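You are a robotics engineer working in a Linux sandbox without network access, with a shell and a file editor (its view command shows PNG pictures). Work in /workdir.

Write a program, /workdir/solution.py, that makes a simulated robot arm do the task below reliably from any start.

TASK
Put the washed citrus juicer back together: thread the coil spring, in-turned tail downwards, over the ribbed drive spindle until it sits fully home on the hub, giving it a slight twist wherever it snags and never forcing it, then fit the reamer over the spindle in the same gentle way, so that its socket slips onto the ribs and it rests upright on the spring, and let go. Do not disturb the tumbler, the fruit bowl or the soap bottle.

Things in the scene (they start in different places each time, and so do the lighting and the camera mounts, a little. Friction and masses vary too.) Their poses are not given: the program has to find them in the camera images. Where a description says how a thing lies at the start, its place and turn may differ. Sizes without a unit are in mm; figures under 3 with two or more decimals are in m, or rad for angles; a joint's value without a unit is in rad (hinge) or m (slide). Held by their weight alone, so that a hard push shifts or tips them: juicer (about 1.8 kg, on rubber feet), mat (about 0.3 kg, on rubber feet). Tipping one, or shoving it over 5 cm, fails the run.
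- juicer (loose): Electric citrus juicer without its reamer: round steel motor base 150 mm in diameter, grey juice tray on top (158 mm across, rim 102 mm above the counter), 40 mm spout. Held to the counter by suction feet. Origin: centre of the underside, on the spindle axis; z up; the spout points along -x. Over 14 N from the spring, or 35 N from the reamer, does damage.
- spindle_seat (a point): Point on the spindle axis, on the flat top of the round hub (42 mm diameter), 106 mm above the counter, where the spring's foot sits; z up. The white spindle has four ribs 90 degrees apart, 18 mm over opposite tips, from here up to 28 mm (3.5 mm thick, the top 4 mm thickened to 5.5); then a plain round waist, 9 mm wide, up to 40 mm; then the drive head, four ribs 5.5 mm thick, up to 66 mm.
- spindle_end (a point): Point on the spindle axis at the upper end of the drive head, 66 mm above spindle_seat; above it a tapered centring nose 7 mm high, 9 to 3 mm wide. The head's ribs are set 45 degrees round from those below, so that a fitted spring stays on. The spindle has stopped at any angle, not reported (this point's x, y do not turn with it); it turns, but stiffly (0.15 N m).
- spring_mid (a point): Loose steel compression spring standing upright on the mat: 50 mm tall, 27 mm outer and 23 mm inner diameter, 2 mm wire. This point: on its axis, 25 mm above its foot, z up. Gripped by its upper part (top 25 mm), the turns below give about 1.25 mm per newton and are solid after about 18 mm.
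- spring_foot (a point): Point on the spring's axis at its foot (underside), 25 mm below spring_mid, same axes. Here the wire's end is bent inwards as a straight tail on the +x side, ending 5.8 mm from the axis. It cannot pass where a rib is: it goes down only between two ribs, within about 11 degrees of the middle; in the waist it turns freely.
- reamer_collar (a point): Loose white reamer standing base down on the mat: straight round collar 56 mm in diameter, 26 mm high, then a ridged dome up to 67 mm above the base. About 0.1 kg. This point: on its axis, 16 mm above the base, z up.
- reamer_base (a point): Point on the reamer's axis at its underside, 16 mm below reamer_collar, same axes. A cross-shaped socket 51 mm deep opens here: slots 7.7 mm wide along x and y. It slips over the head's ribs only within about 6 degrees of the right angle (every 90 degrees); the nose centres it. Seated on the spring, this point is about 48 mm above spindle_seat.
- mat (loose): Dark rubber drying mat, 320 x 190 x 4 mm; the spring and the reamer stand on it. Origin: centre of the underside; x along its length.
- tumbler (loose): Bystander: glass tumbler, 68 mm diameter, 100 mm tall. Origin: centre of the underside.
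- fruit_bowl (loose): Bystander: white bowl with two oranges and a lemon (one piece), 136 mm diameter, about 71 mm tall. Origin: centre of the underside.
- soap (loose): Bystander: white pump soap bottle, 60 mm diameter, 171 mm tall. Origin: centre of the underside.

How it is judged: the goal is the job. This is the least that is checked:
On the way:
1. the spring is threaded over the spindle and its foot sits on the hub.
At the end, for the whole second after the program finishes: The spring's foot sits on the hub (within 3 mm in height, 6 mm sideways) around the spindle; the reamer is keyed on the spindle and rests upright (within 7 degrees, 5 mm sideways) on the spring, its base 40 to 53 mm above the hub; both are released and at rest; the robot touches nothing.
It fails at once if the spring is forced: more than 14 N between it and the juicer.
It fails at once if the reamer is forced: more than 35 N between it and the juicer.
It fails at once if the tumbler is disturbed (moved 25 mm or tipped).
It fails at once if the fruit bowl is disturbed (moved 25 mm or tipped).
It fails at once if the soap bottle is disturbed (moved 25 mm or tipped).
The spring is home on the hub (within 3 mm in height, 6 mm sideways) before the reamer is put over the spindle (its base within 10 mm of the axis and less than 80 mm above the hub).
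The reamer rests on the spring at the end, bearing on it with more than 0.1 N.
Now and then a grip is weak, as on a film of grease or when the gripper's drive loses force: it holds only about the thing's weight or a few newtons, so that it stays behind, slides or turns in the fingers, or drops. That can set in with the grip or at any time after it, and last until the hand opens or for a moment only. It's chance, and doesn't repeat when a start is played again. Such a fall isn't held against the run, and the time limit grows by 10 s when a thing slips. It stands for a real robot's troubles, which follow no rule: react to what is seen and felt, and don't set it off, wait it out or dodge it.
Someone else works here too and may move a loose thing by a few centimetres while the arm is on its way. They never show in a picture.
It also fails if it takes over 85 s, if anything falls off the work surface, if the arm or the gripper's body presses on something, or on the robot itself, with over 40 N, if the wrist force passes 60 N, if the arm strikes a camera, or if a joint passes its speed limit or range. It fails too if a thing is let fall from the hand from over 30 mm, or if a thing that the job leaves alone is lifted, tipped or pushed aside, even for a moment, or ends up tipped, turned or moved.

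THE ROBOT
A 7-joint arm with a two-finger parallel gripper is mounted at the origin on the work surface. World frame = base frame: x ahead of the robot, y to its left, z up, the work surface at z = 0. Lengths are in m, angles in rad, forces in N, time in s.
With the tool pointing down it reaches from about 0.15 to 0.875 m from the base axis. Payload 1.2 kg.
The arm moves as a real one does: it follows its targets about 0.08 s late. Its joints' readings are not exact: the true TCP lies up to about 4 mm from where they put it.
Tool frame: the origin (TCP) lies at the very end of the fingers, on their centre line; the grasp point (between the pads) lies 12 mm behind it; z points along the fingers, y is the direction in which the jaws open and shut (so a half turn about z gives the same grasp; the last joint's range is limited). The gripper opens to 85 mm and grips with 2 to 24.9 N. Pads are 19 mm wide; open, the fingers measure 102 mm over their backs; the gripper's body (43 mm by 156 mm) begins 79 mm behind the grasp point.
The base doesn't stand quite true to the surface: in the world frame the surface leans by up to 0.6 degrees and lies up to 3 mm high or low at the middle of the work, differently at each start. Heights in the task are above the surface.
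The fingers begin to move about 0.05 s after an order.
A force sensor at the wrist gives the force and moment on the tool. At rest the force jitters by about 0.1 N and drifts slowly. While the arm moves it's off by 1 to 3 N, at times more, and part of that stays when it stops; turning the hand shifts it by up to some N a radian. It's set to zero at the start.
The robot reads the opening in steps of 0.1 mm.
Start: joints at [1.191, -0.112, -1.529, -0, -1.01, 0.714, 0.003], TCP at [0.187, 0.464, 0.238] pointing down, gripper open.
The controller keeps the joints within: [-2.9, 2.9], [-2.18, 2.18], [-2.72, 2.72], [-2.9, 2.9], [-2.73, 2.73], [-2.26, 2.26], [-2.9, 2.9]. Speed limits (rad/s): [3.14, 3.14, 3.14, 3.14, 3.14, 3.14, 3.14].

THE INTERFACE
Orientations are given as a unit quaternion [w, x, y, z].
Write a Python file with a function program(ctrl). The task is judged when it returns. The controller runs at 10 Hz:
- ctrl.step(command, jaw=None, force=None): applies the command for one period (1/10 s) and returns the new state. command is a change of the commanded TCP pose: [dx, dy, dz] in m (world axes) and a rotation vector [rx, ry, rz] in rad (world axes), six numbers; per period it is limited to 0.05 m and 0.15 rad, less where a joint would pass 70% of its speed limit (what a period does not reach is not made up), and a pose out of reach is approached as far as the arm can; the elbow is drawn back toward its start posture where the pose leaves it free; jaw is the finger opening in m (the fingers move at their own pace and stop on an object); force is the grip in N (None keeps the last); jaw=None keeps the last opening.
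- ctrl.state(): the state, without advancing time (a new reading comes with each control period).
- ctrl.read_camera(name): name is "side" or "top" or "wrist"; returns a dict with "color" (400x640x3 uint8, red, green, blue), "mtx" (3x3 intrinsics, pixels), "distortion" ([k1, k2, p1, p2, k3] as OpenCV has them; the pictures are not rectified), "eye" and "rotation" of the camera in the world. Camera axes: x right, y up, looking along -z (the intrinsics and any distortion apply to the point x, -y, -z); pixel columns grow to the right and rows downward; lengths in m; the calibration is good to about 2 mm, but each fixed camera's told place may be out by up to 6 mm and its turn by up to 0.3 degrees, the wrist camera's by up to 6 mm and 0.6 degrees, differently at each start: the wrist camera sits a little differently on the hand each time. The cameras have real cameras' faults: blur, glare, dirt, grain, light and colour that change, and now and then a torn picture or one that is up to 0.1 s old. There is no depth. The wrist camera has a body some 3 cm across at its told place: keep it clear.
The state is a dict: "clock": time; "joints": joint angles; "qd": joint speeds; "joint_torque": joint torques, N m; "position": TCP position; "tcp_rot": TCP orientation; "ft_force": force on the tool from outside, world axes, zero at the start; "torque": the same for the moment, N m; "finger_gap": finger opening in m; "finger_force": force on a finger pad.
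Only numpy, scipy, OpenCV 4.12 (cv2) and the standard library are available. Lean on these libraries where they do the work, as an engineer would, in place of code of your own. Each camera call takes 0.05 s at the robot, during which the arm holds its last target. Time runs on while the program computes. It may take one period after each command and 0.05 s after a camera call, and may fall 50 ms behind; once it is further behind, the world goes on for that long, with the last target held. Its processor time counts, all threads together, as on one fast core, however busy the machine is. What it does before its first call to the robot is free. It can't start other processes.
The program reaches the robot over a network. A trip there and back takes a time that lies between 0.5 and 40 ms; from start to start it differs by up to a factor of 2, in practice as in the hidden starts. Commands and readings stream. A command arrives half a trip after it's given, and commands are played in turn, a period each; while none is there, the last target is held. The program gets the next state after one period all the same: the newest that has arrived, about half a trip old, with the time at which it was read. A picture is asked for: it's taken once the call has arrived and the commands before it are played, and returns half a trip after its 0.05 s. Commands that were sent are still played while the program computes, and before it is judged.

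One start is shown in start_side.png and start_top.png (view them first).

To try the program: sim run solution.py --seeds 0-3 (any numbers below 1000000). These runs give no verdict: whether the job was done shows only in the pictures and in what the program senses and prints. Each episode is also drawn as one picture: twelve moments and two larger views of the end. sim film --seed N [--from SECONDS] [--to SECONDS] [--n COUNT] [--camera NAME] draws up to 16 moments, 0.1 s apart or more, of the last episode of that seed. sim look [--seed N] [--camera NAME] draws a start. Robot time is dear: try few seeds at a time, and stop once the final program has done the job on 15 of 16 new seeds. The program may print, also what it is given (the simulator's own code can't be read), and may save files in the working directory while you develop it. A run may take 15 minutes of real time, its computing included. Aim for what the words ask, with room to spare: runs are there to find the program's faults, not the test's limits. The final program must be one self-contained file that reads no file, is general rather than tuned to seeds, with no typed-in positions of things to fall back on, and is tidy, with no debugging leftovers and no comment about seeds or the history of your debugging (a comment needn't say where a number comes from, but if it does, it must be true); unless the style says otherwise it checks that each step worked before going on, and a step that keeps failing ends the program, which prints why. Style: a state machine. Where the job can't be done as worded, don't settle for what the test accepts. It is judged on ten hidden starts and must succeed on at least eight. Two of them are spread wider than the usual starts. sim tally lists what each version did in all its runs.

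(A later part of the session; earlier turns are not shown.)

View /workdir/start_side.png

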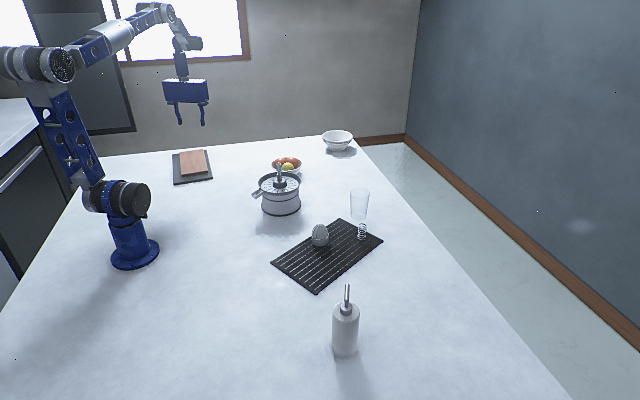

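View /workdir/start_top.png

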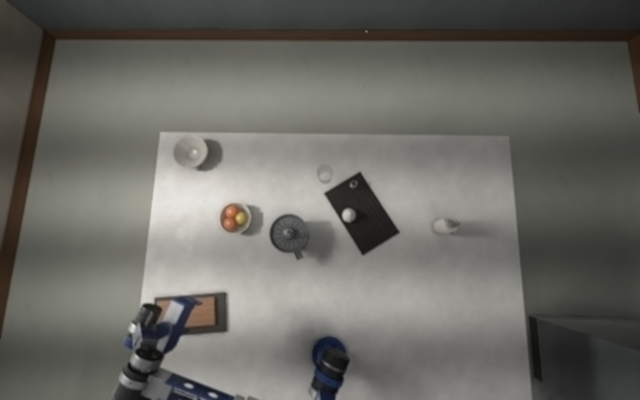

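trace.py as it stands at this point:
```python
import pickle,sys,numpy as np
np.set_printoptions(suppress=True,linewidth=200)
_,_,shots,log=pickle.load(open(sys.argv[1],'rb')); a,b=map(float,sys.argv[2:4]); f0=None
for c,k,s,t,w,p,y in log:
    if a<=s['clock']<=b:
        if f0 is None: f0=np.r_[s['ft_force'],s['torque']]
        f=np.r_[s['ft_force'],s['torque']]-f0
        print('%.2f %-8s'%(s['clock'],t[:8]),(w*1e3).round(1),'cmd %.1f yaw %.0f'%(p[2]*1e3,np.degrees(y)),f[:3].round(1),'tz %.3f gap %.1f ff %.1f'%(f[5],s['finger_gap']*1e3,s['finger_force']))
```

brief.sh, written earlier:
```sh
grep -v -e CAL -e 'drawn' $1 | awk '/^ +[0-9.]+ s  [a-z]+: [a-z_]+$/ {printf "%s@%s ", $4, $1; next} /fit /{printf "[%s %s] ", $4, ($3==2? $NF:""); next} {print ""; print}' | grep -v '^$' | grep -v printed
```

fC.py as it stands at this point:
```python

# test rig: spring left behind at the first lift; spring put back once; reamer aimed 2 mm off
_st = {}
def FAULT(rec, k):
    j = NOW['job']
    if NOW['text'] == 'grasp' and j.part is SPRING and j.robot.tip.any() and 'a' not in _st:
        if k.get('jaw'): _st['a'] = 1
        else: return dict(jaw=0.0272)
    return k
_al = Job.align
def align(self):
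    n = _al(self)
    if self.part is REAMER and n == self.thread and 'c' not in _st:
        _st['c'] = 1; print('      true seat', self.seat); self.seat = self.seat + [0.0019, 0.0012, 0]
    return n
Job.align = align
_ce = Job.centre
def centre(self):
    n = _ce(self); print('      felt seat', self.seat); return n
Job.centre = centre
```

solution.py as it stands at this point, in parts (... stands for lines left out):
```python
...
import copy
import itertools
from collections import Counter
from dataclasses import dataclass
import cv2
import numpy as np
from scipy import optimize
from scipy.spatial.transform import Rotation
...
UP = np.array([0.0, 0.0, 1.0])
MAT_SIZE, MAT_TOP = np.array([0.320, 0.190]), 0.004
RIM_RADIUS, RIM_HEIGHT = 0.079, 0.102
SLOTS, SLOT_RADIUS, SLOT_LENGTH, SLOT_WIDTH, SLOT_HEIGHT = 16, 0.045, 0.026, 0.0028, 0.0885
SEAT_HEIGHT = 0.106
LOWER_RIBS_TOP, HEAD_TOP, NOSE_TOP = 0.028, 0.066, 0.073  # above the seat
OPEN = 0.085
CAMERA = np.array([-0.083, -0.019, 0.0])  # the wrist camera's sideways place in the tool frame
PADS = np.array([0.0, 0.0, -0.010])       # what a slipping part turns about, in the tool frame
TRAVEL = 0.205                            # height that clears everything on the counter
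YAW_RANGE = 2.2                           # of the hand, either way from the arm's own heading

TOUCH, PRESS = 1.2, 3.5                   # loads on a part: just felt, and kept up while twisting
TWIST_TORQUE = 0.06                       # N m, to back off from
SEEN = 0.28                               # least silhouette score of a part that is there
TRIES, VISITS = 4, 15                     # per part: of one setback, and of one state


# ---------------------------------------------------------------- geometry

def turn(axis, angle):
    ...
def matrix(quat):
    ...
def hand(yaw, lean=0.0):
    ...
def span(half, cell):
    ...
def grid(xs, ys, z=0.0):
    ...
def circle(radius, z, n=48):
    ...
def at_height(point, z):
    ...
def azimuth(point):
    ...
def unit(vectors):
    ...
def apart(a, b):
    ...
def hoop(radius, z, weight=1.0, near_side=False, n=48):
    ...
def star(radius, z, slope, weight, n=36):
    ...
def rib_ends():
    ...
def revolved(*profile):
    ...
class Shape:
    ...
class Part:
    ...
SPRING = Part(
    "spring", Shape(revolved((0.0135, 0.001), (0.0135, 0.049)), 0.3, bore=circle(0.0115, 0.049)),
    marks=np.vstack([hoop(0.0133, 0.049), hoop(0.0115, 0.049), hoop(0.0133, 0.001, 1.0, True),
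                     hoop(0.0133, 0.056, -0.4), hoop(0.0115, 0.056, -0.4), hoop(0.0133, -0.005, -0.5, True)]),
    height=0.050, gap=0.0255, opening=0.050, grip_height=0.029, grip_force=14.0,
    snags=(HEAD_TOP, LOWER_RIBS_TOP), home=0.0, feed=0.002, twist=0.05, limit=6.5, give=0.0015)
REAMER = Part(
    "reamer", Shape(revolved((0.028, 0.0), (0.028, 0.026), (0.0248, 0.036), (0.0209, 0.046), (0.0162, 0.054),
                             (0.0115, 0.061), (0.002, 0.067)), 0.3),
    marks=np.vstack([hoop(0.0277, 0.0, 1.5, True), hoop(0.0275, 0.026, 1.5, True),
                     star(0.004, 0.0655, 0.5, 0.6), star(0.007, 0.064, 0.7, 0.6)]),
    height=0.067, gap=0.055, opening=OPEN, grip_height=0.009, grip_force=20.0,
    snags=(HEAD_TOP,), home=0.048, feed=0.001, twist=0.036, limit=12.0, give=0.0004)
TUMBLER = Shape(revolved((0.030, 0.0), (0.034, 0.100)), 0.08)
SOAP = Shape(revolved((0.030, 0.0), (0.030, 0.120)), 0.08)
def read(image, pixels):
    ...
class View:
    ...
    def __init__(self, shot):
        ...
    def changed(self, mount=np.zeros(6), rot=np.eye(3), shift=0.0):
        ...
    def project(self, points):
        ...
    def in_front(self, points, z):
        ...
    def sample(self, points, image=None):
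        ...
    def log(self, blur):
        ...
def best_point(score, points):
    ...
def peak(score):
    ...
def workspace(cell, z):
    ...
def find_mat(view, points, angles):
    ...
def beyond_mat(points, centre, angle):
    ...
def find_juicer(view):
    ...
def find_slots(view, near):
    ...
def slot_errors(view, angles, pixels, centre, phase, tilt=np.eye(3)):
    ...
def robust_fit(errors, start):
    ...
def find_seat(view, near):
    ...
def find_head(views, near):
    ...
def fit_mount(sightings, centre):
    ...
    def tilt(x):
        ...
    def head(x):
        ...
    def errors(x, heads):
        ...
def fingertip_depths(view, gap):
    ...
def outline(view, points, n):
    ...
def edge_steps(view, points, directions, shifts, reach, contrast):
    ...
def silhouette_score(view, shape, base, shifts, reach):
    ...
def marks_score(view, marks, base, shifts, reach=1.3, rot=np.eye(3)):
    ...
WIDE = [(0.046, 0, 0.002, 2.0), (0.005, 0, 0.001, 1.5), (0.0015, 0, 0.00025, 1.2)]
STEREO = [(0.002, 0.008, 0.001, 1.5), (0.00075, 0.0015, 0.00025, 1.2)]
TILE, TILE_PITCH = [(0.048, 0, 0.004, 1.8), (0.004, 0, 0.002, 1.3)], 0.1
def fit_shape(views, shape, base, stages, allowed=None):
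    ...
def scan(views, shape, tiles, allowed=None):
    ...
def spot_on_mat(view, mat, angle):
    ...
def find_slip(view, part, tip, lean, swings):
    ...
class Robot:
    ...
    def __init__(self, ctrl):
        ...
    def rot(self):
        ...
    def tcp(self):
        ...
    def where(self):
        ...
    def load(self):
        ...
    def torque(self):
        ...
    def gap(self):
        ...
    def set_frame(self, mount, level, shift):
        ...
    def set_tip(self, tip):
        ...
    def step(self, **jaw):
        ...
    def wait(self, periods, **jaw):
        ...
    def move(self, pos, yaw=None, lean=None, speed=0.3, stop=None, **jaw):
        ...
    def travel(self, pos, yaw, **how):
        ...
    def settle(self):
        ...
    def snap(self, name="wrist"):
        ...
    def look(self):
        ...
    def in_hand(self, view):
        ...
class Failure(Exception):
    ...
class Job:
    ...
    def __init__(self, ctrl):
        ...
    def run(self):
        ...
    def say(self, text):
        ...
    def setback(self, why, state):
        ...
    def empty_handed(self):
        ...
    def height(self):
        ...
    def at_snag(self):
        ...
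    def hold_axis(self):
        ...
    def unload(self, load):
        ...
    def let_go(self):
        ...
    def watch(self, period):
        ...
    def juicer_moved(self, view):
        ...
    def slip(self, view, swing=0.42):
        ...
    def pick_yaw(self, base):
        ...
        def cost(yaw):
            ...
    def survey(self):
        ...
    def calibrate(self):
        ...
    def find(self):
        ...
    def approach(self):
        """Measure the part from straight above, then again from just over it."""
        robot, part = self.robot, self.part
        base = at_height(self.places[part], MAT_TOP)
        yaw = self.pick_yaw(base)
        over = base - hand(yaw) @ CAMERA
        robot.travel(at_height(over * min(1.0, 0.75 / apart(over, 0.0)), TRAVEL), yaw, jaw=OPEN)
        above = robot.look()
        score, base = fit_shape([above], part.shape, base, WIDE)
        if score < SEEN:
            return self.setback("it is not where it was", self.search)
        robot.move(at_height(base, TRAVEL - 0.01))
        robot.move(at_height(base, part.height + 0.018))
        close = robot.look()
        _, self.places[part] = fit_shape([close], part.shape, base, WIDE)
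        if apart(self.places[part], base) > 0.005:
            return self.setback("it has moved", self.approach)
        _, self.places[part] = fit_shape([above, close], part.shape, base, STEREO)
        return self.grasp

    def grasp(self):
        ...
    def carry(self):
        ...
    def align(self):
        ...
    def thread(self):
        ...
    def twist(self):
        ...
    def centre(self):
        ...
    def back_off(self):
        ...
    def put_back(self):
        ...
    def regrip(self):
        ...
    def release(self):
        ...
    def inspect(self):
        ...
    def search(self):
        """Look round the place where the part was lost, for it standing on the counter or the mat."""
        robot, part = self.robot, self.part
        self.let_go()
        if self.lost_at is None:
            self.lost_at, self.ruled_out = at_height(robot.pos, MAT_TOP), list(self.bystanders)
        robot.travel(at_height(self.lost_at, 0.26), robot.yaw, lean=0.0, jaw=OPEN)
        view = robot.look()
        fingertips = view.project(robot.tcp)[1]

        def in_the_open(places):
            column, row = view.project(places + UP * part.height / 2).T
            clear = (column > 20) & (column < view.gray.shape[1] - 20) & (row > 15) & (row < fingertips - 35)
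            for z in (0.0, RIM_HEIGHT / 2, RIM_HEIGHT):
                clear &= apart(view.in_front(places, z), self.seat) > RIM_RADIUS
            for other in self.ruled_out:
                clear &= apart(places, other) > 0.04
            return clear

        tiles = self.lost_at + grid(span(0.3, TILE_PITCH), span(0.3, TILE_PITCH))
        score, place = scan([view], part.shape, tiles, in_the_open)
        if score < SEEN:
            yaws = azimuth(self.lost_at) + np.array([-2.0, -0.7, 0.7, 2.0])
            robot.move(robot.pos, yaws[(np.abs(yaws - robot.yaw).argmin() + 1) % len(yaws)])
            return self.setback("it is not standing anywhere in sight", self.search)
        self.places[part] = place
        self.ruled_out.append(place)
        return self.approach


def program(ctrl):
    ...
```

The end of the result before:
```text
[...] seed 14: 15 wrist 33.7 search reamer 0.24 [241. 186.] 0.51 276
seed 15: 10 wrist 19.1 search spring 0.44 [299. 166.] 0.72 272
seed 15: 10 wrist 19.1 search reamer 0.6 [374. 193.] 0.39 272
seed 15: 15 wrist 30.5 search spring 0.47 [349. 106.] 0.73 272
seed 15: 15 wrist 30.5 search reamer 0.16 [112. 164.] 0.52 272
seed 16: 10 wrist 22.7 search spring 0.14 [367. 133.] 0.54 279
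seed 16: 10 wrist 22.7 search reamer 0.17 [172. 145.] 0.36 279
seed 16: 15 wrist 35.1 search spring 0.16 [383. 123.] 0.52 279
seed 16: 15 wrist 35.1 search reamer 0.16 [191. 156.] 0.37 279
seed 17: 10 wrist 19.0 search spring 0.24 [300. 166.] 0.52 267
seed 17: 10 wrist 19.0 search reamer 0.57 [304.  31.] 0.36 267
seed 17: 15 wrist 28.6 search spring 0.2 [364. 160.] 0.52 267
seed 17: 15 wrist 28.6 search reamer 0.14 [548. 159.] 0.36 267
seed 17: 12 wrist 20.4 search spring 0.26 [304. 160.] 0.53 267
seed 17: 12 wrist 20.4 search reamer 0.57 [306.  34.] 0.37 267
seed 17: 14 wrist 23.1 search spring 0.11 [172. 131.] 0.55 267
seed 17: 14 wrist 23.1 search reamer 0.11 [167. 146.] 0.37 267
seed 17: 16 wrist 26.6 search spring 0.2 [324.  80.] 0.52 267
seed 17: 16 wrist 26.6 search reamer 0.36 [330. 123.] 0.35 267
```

```bash
cd /workdir; python3 - <<'E'
s=open('solution.py').read()
def rep(a,b):
    global s
    assert s.count(a)==1,(s.count(a),a)
    s=s.replace(a,b)
rep('''            column, row = view.project(places + UP * part.height / 2).T
''','''            middles = places + UP * part.height / 2
            column, row = view.project(middles).T
''')
rep('''            for z in (0.0, RIM_HEIGHT / 2, RIM_HEIGHT):
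''','''            color = view.sample(middles[None], view.color)[0]
            clear &= color.min(axis=1) > 0.45 * color.max(axis=1)  # not a fruit
            for z in (0.0, RIM_HEIGHT / 2, RIM_HEIGHT):
''')
rep('''        if score < SEEN:
            yaws''','''        if score < GLIMPSED:
            yaws''')
rep("SEEN = 0.28                               # least silhouette score of a part that is there","GLIMPSED, SEEN = 0.19, 0.28               # silhouette scores: worth a closer look, and surely there")
open('solution.py','w').write(s)
E
sed -i 's/\[0.0019, 0.0012, 0\]/[0.0028, 0.0012, 0]/' fC.py
cat solution.py rec.py fC.py > devC.py
(cat solution.py rec.py fE.py; echo "DROP=(SPRING,1.75)") > devE.py
(cat solution.py rec.py fE.py; echo "DROP=(REAMER,1.3)") > devF.py
(sim run devC.py --seeds 12 > oC.txt;  sim run devE.py --seeds 17,15 > oE.txt; sim run devF.py --seeds 10 > oF.txt); for f in oC oE oF; do bash brief.sh $f.txt; done
```

```text
seed 12: stopped at 85.00 s: out of time (85.0 s, 2.09 s of it while the program computed)
  peaks (forces smoothed over 0.04 s; joint_speed as a share of its limit): {'wrist_N': 6.08, 'joint_speed': 0.47}
    REC d/r_1799217678_2543.pkl
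survey@0.0 calibrate@0.0 find@10.4 [0.63 ] [0.72 ] approach@14.1 [0.77 ] [0.65 ] [0.71 4.5]] grasp@17.8 [0.61 ] 
          slip [ 0.   0.  10.5] 0
     21.1 s  spring: the grip is weak
approach@21.1 [0.76 ] [0.63 ] [0.71 5.2]] grasp@25.7 [0.6 ] carry@28.0 align@32.1 thread@33.3 twist@36.6 thread@37.6 release@39.3 approach@41.1 [0.68 ] [0.56 ] [0.64 6.2]] grasp@46.8 [0.5 ] carry@49.7 align@53.6 
          true seat [ 0.56975355 -0.20735201  0.10596213]
thread@54.8 twist@55.9 
     61.6 s  reamer: twisting does not free it
centre@61.6 
          felt seat [ 0.57244012 -0.20609167  0.10596213]
thread@64.5 twist@65.5 
     71.2 s  reamer: twisting does not free it
regrip@71.2 put_back@71.2 approach@77.7 [0.72 ] [0.56 ] [0.64 9.5]] grasp@82.2 [0.53 ] carry@84.9 
1 run
seed 17: ran (71.0 s, 2.0 s of it while the program computed)
  peaks (forces smoothed over 0.04 s; joint_speed as a share of its limit): {'wrist_N': 5.68, 'joint_speed': 0.57}
    REC d/r_1799217874_6984.pkl
survey@0.0 calibrate@0.0 find@9.0 [0.54 ] [0.71 ] approach@11.1 [0.73 ] [0.42 ] [0.56 ]] grasp@15.1 [0.35 ] carry@17.2 
          DROP [ 0.46841034 -0.03700985  0.20511409]
     19.2 s  spring: it fell
search@19.2 approach@20.3 [0.32 ] [0.41 ] [0.35 ]] grasp@24.0 [0.33 ] carry@26.4 align@28.7 thread@29.9 release@34.8 approach@36.4 [0.7 ] [0.6 ] [0.64 4.2]] grasp@40.2 [0.48 ] carry@43.1 align@45.4 regrip@46.7 put_back@46.7 approach@51.4 [0.72 ] [0.59 ] [0.65 2.000e-01]] grasp@55.7 [0.34 ] 
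          slip [ 0.  0. -4.] 0
carry@58.6 align@60.9 thread@62.3 twist@63.2 thread@65.9 release@68.0 inspect@69.3 
     69.6 s  reamer: the juicer is together
seed 15: ran (40.71 s, 3.94 s of it while the program computed)
  peaks (forces smoothed over 0.04 s; joint_speed as a share of its limit): {'wrist_N': 3.28, 'joint_speed': 0.49}
    REC d/r_1799217874_6985.pkl
survey@0.0 calibrate@0.0 find@9.5 [0.6 ] [0.7 ] approach@12.1 [0.78 ] [0.73 ] [0.73 5.5]] grasp@16.2 [0.7 ] carry@18.5 
          DROP [ 0.47329839 -0.19492498  0.20606941]
     20.4 s  spring: it fell
search@20.4 approach@21.6 [0.24 ] 
     25.4 s  spring: it is not where it was
search@25.4 
     28.4 s  spring: it is not standing anywhere in sight
search@28.4 
     31.2 s  spring: it is not standing anywhere in sight
search@31.2 
     33.9 s  spring: it is not standing anywhere in sight
search@33.9 
    Giving up. spring: it is not standing anywhere in sight, 4 times
2 run
seed 10: ran (71.97 s, 3.5 s of it while the program computed)
  peaks (forces smoothed over 0.04 s; joint_speed as a share of its limit): {'wrist_N': 4.35, 'joint_speed': 0.43}
    REC d/r_1799217987_11871.pkl
survey@0.0 calibrate@0.0 find@9.5 [0.61 ] [0.72 ] approach@12.3 [0.8 ] [0.58 ] [0.68 2.5]] grasp@16.1 [0.56 ] carry@18.5 align@21.9 regrip@23.4 put_back@23.4 approach@29.4 [0.76 ] [0.58 ] [0.66 ]] grasp@33.7 [0.58 ] carry@36.1 align@39.5 thread@41.0 release@45.8 approach@47.6 [0.71 ] [0.6 ] [0.65 3.5]] grasp@51.9 [0.4 ] carry@54.8 
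          DROP [ 0.51068652 -0.2447065   0.20651786]
     56.3 s  reamer: it fell
search@56.3 
     59.8 s  reamer: it is not standing anywhere in sight
search@59.8 
     62.5 s  reamer: it is not standing anywhere in sight
search@62.5 
     68.0 s  reamer: it is not standing anywhere in sight
search@68.0 
    Giving up. reamer: it is not standing anywhere in sight, 4 times
1 run
```

```bash
cd /workdir; F=$(grep REC oC.txt | awk '{print $2}'); python3 trace.py $F 54.8 66 | awk 'NR<16 || NR>56'; python3 - <<'E'
import pickle,re,cv2,numpy as np
ims=[]
for f,a in ((re.findall(r'REC (\S+)',open('oE.txt').read())[1],20),(re.findall(r'REC (\S+)',open('oF.txt').read())[0],56)):
    ims+=[s[1]['color'][...,::-1] for s in pickle.load(open(f,'rb'))[2] if s[2]['clock']>a][:3]
cv2.imwrite('m.png',np.vstack([np.hstack(ims[:3]),np.hstack(ims[3:])]))
E
```

View /workdir/m.png

```text
54.83 align    [ 0.1  0.  78. ] cmd 78.0 yaw -89 [0. 0. 0.] tz 0.000 gap 56.1 ff 20.0
54.93 thread   [-2.7 -1.2 77.6] cmd 76.0 yaw -89 [ 0.  -0.3  0.4] tz -0.002 gap 56.1 ff 20.0
55.03 thread   [-1.9 -0.5 75.1] cmd 74.0 yaw -89 [-0.3  0.1 -0.5] tz 0.002 gap 56.1 ff 20.0
55.13 thread   [ 0.4 -0.6 74. ] cmd 72.0 yaw -89 [-0.3  0.3 -0.2] tz 0.003 gap 56.1 ff 20.0
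55.30 thread   [-0.5 -0.2 71.8] cmd 70.0 yaw -89 [0.1 0.1 0.4] tz 0.001 gap 56.1 ff 20.0
55.40 thread   [-0.8 -0.3 70.1] cmd 69.0 yaw -89 [0.4 0.2 0.1] tz -0.003 gap 56.1 ff 20.0
55.50 thread   [-0.4 -0.7 68.9] cmd 68.0 yaw -89 [ 0.6 -0.1  0.1] tz -0.003 gap 56.1 ff 20.0
55.60 thread   [-0.3 -0.6 68. ] cmd 67.0 yaw -89 [-0.  -0.4  0.4] tz 0.004 gap 56.1 ff 20.0
55.77 thread   [-0.3 -0.7 67.1] cmd 66.0 yaw -89 [-0.3 -0.7  0.7] tz -0.005 gap 56.1 ff 20.0
55.87 thread   [-0.2 -0.8 66.9] cmd 65.0 yaw -89 [-0.4 -0.5  3.1] tz -0.010 gap 56.1 ff 20.0
55.97 twist    [-0.2 -0.8 66.8] cmd 65.0 yaw -87 [-0.7 -0.7  5.5] tz -0.042 gap 56.1 ff 20.0
56.07 twist    [-0.  -0.9 66.8] cmd 65.2 yaw -85 [-0.5 -0.2  6.1] tz -0.018 gap 56.1 ff 20.0
56.17 twist    [ 0.1 -0.8 66.8] cmd 65.5 yaw -83 [-0.3  0.   5. ] tz -0.028 gap 56.1 ff 20.0
56.33 twist    [ 0.3 -0.7 66.8] cmd 65.7 yaw -80 [-0.3 -0.5  5.2] tz -0.015 gap 56.1 ff 20.0
56.43 twist    [ 0.3 -0.6 66.8] cmd 65.9 yaw -78 [-1.6 -0.1  5.5] tz -0.015 gap 56.1 ff 20.0
61.27 twist    [ 1.2 -0.5 66.8] cmd 66.0 yaw 8 [-1.2 -0.5  3.5] tz -0.002 gap 56.1 ff 20.0
61.44 twist    [ 0.9 -0.3 66.8] cmd 66.0 yaw 10 [-0.6 -0.1  3.3] tz 0.004 gap 56.1 ff 20.0
61.54 twist    [ 0.6 -0.2 66.8] cmd 66.0 yaw 12 [-0.6 -0.8  2.6] tz 0.010 gap 56.1 ff 20.0
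61.64 twist    [ 0.5 -0.1 66.8] cmd 65.9 yaw 14 [-0.4 -0.1  3.3] tz 0.001 gap 56.1 ff 20.0
61.74 centre   [ 0.3  0.  66.9] cmd 67.1 yaw 14 [-0.3 -0.9  2.5] tz 0.014 gap 56.1 ff 20.0
61.84 centre   [-0.7  0.  66.9] cmd 68.3 yaw 14 [ 0.9 -0.7  2.5] tz 0.015 gap 56.1 ff 20.0
61.94 centre   [-3.2  1.  66.9] cmd 69.5 yaw 14 [-0.7 -0.4  2.1] tz 0.016 gap 56.1 ff 20.0
62.04 centre   [-4.   1.9 67. ] cmd 70.7 yaw 14 [ 0.1 -0.9  1.1] tz 0.008 gap 56.1 ff 20.0
62.14 centre   [-4.5  3.6 67.3] cmd 71.9 yaw 14 [-0.5 -1.   0.7] tz 0.011 gap 56.1 ff 20.0
62.24 centre   [-4.9  4.4 69.8] cmd 71.9 yaw 14 [-2.4  1.  -0.2] tz 0.022 gap 56.1 ff 20.0
62.34 centre   [ 0.7  1.3 72.1] cmd 71.9 yaw 14 [-1.2 -1.5  0.1] tz 0.005 gap 56.1 ff 20.0
62.44 centre   [ 4.1  3.4 72.8] cmd 71.9 yaw 14 [-0.4  0.2  0.4] tz 0.023 gap 56.1 ff 20.0
62.54 centre   [ 5.5  4.3 72.9] cmd 71.9 yaw 14 [-0.2 -0.2 -0.3] tz 0.015 gap 56.1 ff 20.0
62.64 centre   [ 4.2  4.  73.3] cmd 71.9 yaw 14 [-0.5 -0.6  0.3] tz 0.037 gap 56.1 ff 20.0
62.74 centre   [ 1.7  3.1 73. ] cmd 71.9 yaw 14 [ 0.2 -1.2  0.3] tz 0.024 gap 56.1 ff 20.0
62.84 centre   [ 0.3  2.8 73. ] cmd 71.9 yaw 14 [ 0.8 -0.4  0.6] tz 0.029 gap 56.1 ff 20.0
62.94 centre   [-5.   4.5 72. ] cmd 71.9 yaw 14 [-2.3  0.7  1.3] tz 0.005 gap 56.1 ff 20.0
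63.04 centre   [-4.6  4.2 71.4] cmd 71.9 yaw 14 [-1.5  0.2 -0.5] tz 0.009 gap 56.1 ff 20.0
63.14 centre   [-4.   3.2 71.4] cmd 71.9 yaw 14 [-0.5 -0.1 -0.1] tz 0.004 gap 56.1 ff 20.0
63.24 centre   [-4.7  1.7 71.5] cmd 71.9 yaw 14 [-0.5 -0.1  0.1] tz 0.010 gap 56.1 ff 20.0
63.34 centre   [-5.2 -1.2 71.3] cmd 71.9 yaw 14 [-1.2  0.1 -0.6] tz 0.004 gap 56.1 ff 20.0
63.44 centre   [-4.2 -4.7 71.5] cmd 71.9 yaw 14 [-0.2  0.   0.4] tz 0.016 gap 56.1 ff 20.0
63.54 centre   [-1.1 -7.2 71.8] cmd 71.9 yaw 14 [-0.3  0.3  1.2] tz 0.012 gap 56.1 ff 20.0
63.64 centre   [ 0.7 -6.9 71.8] cmd 71.9 yaw 14 [-1.   0.3  0. ] tz 0.011 gap 56.1 ff 20.0
63.74 centre   [ 0.7 -4.9 71.7] cmd 71.9 yaw 14 [-1.2 -0.2  0.5] tz 0.019 gap 56.1 ff 20.0
63.84 centre   [ 1.  -4.3 71.6] cmd 71.9 yaw 14 [-1.5 -0.4  0.7] tz 0.023 gap 56.1 ff 20.0
63.94 centre   [ 1.8 -2.1 71.6] cmd 71.9 yaw 14 [-2.  -0.3 -0.5] tz 0.017 gap 56.1 ff 20.0
64.04 centre   [ 7.9  3.1 71.9] cmd 71.9 yaw 14 [ 0.7  0.8 -0.6] tz 0.010 gap 56.1 ff 20.0
64.14 centre   [ 8.7  5.7 72.9] cmd 71.9 yaw 14 [ 1.  -0.2  0.2] tz 0.022 gap 56.1 ff 20.0
64.24 centre   [ 5.7  5.2 73.3] cmd 71.9 yaw 14 [-0.8 -0.1  2.1] tz 0.021 gap 56.1 ff 20.0
64.34 centre   [ 4.   4.6 73.4] cmd 71.9 yaw 14 [-0.2  0.3  2.3] tz 0.011 gap 56.1 ff 20.0
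64.44 centre   [ 3.8  4.6 73.3] cmd 71.9 yaw 14 [0.5 0.7 2.7] tz 0.019 gap 56.1 ff 20.0
64.54 centre   [ 1.4  2.3 72.4] cmd 71.9 yaw 14 [ 1.3 -0.  -0.3] tz 0.027 gap 56.1 ff 20.0
64.64 thread   [-1.6 -0.3 71.1] cmd 70.9 yaw 14 [-0.4  0.7  0.1] tz 0.008 gap 56.1 ff 20.0
64.74 thread   [-3.2 -3.2 70.2] cmd 69.9 yaw 14 [-0.9 -0.9 -0.1] tz 0.008 gap 56.1 ff 20.0
64.84 thread   [-2.  -1.6 69.5] cmd 68.9 yaw 14 [-0.2  0.3  0.2] tz 0.007 gap 56.1 ff 20.0
65.01 thread   [-0.5 -0.7 68.9] cmd 67.9 yaw 14 [-0.6 -0.3 -0.3] tz 0.003 gap 56.1 ff 20.0
65.11 thread   [-0.2 -0.5 68.3] cmd 66.9 yaw 14 [-0.5  0.3 -0.3] tz -0.002 gap 56.1 ff 20.0
65.21 thread   [-0.2 -0.5 67.5] cmd 65.9 yaw 14 [-0.7  0.1 -0.4] tz 0.007 gap 56.1 ff 20.0
65.31 thread   [-0.2 -0.7 66.9] cmd 64.9 yaw 14 [-0.4  0.6  0.8] tz 0.006 gap 56.1 ff 20.0
65.47 thread   [-0.2 -0.7 66.8] cmd 63.9 yaw 14 [-0.7  0.1  3.1] tz 0.005 gap 56.1 ff 20.0
65.57 twist    [-0.1 -0.7 66.7] cmd 63.9 yaw 12 [-0.5 -0.2  4.4] tz 0.021 gap 56.1 ff 20.0
65.67 twist    [ 0.  -0.9 66.7] cmd 64.0 yaw 10 [-1.  -0.1  5.5] tz 0.019 gap 56.1 ff 20.0
65.77 twist    [ 0.2 -0.8 66.7] cmd 64.2 yaw 8 [-0.7  0.1  5.3] tz 0.030 gap 56.1 ff 20.0
65.93 twist    [ 0.4 -0.8 66.7] cmd 64.5 yaw 6 [-0.7 -0.5  6.5] tz 0.027 gap 56.1 ff 20.0
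```

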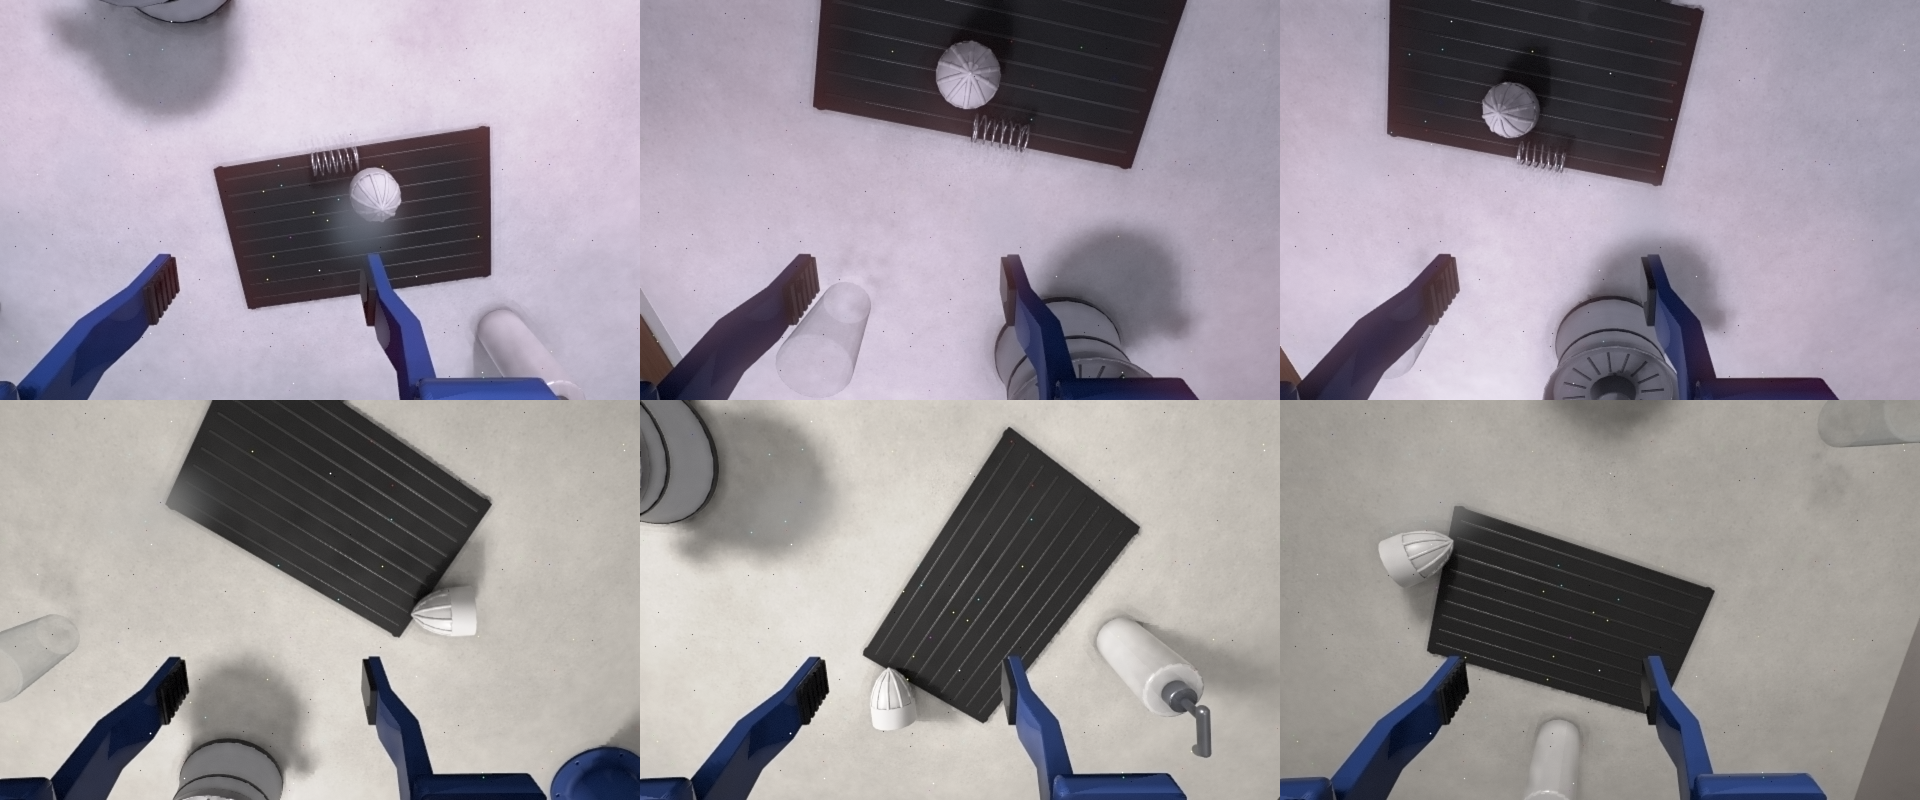

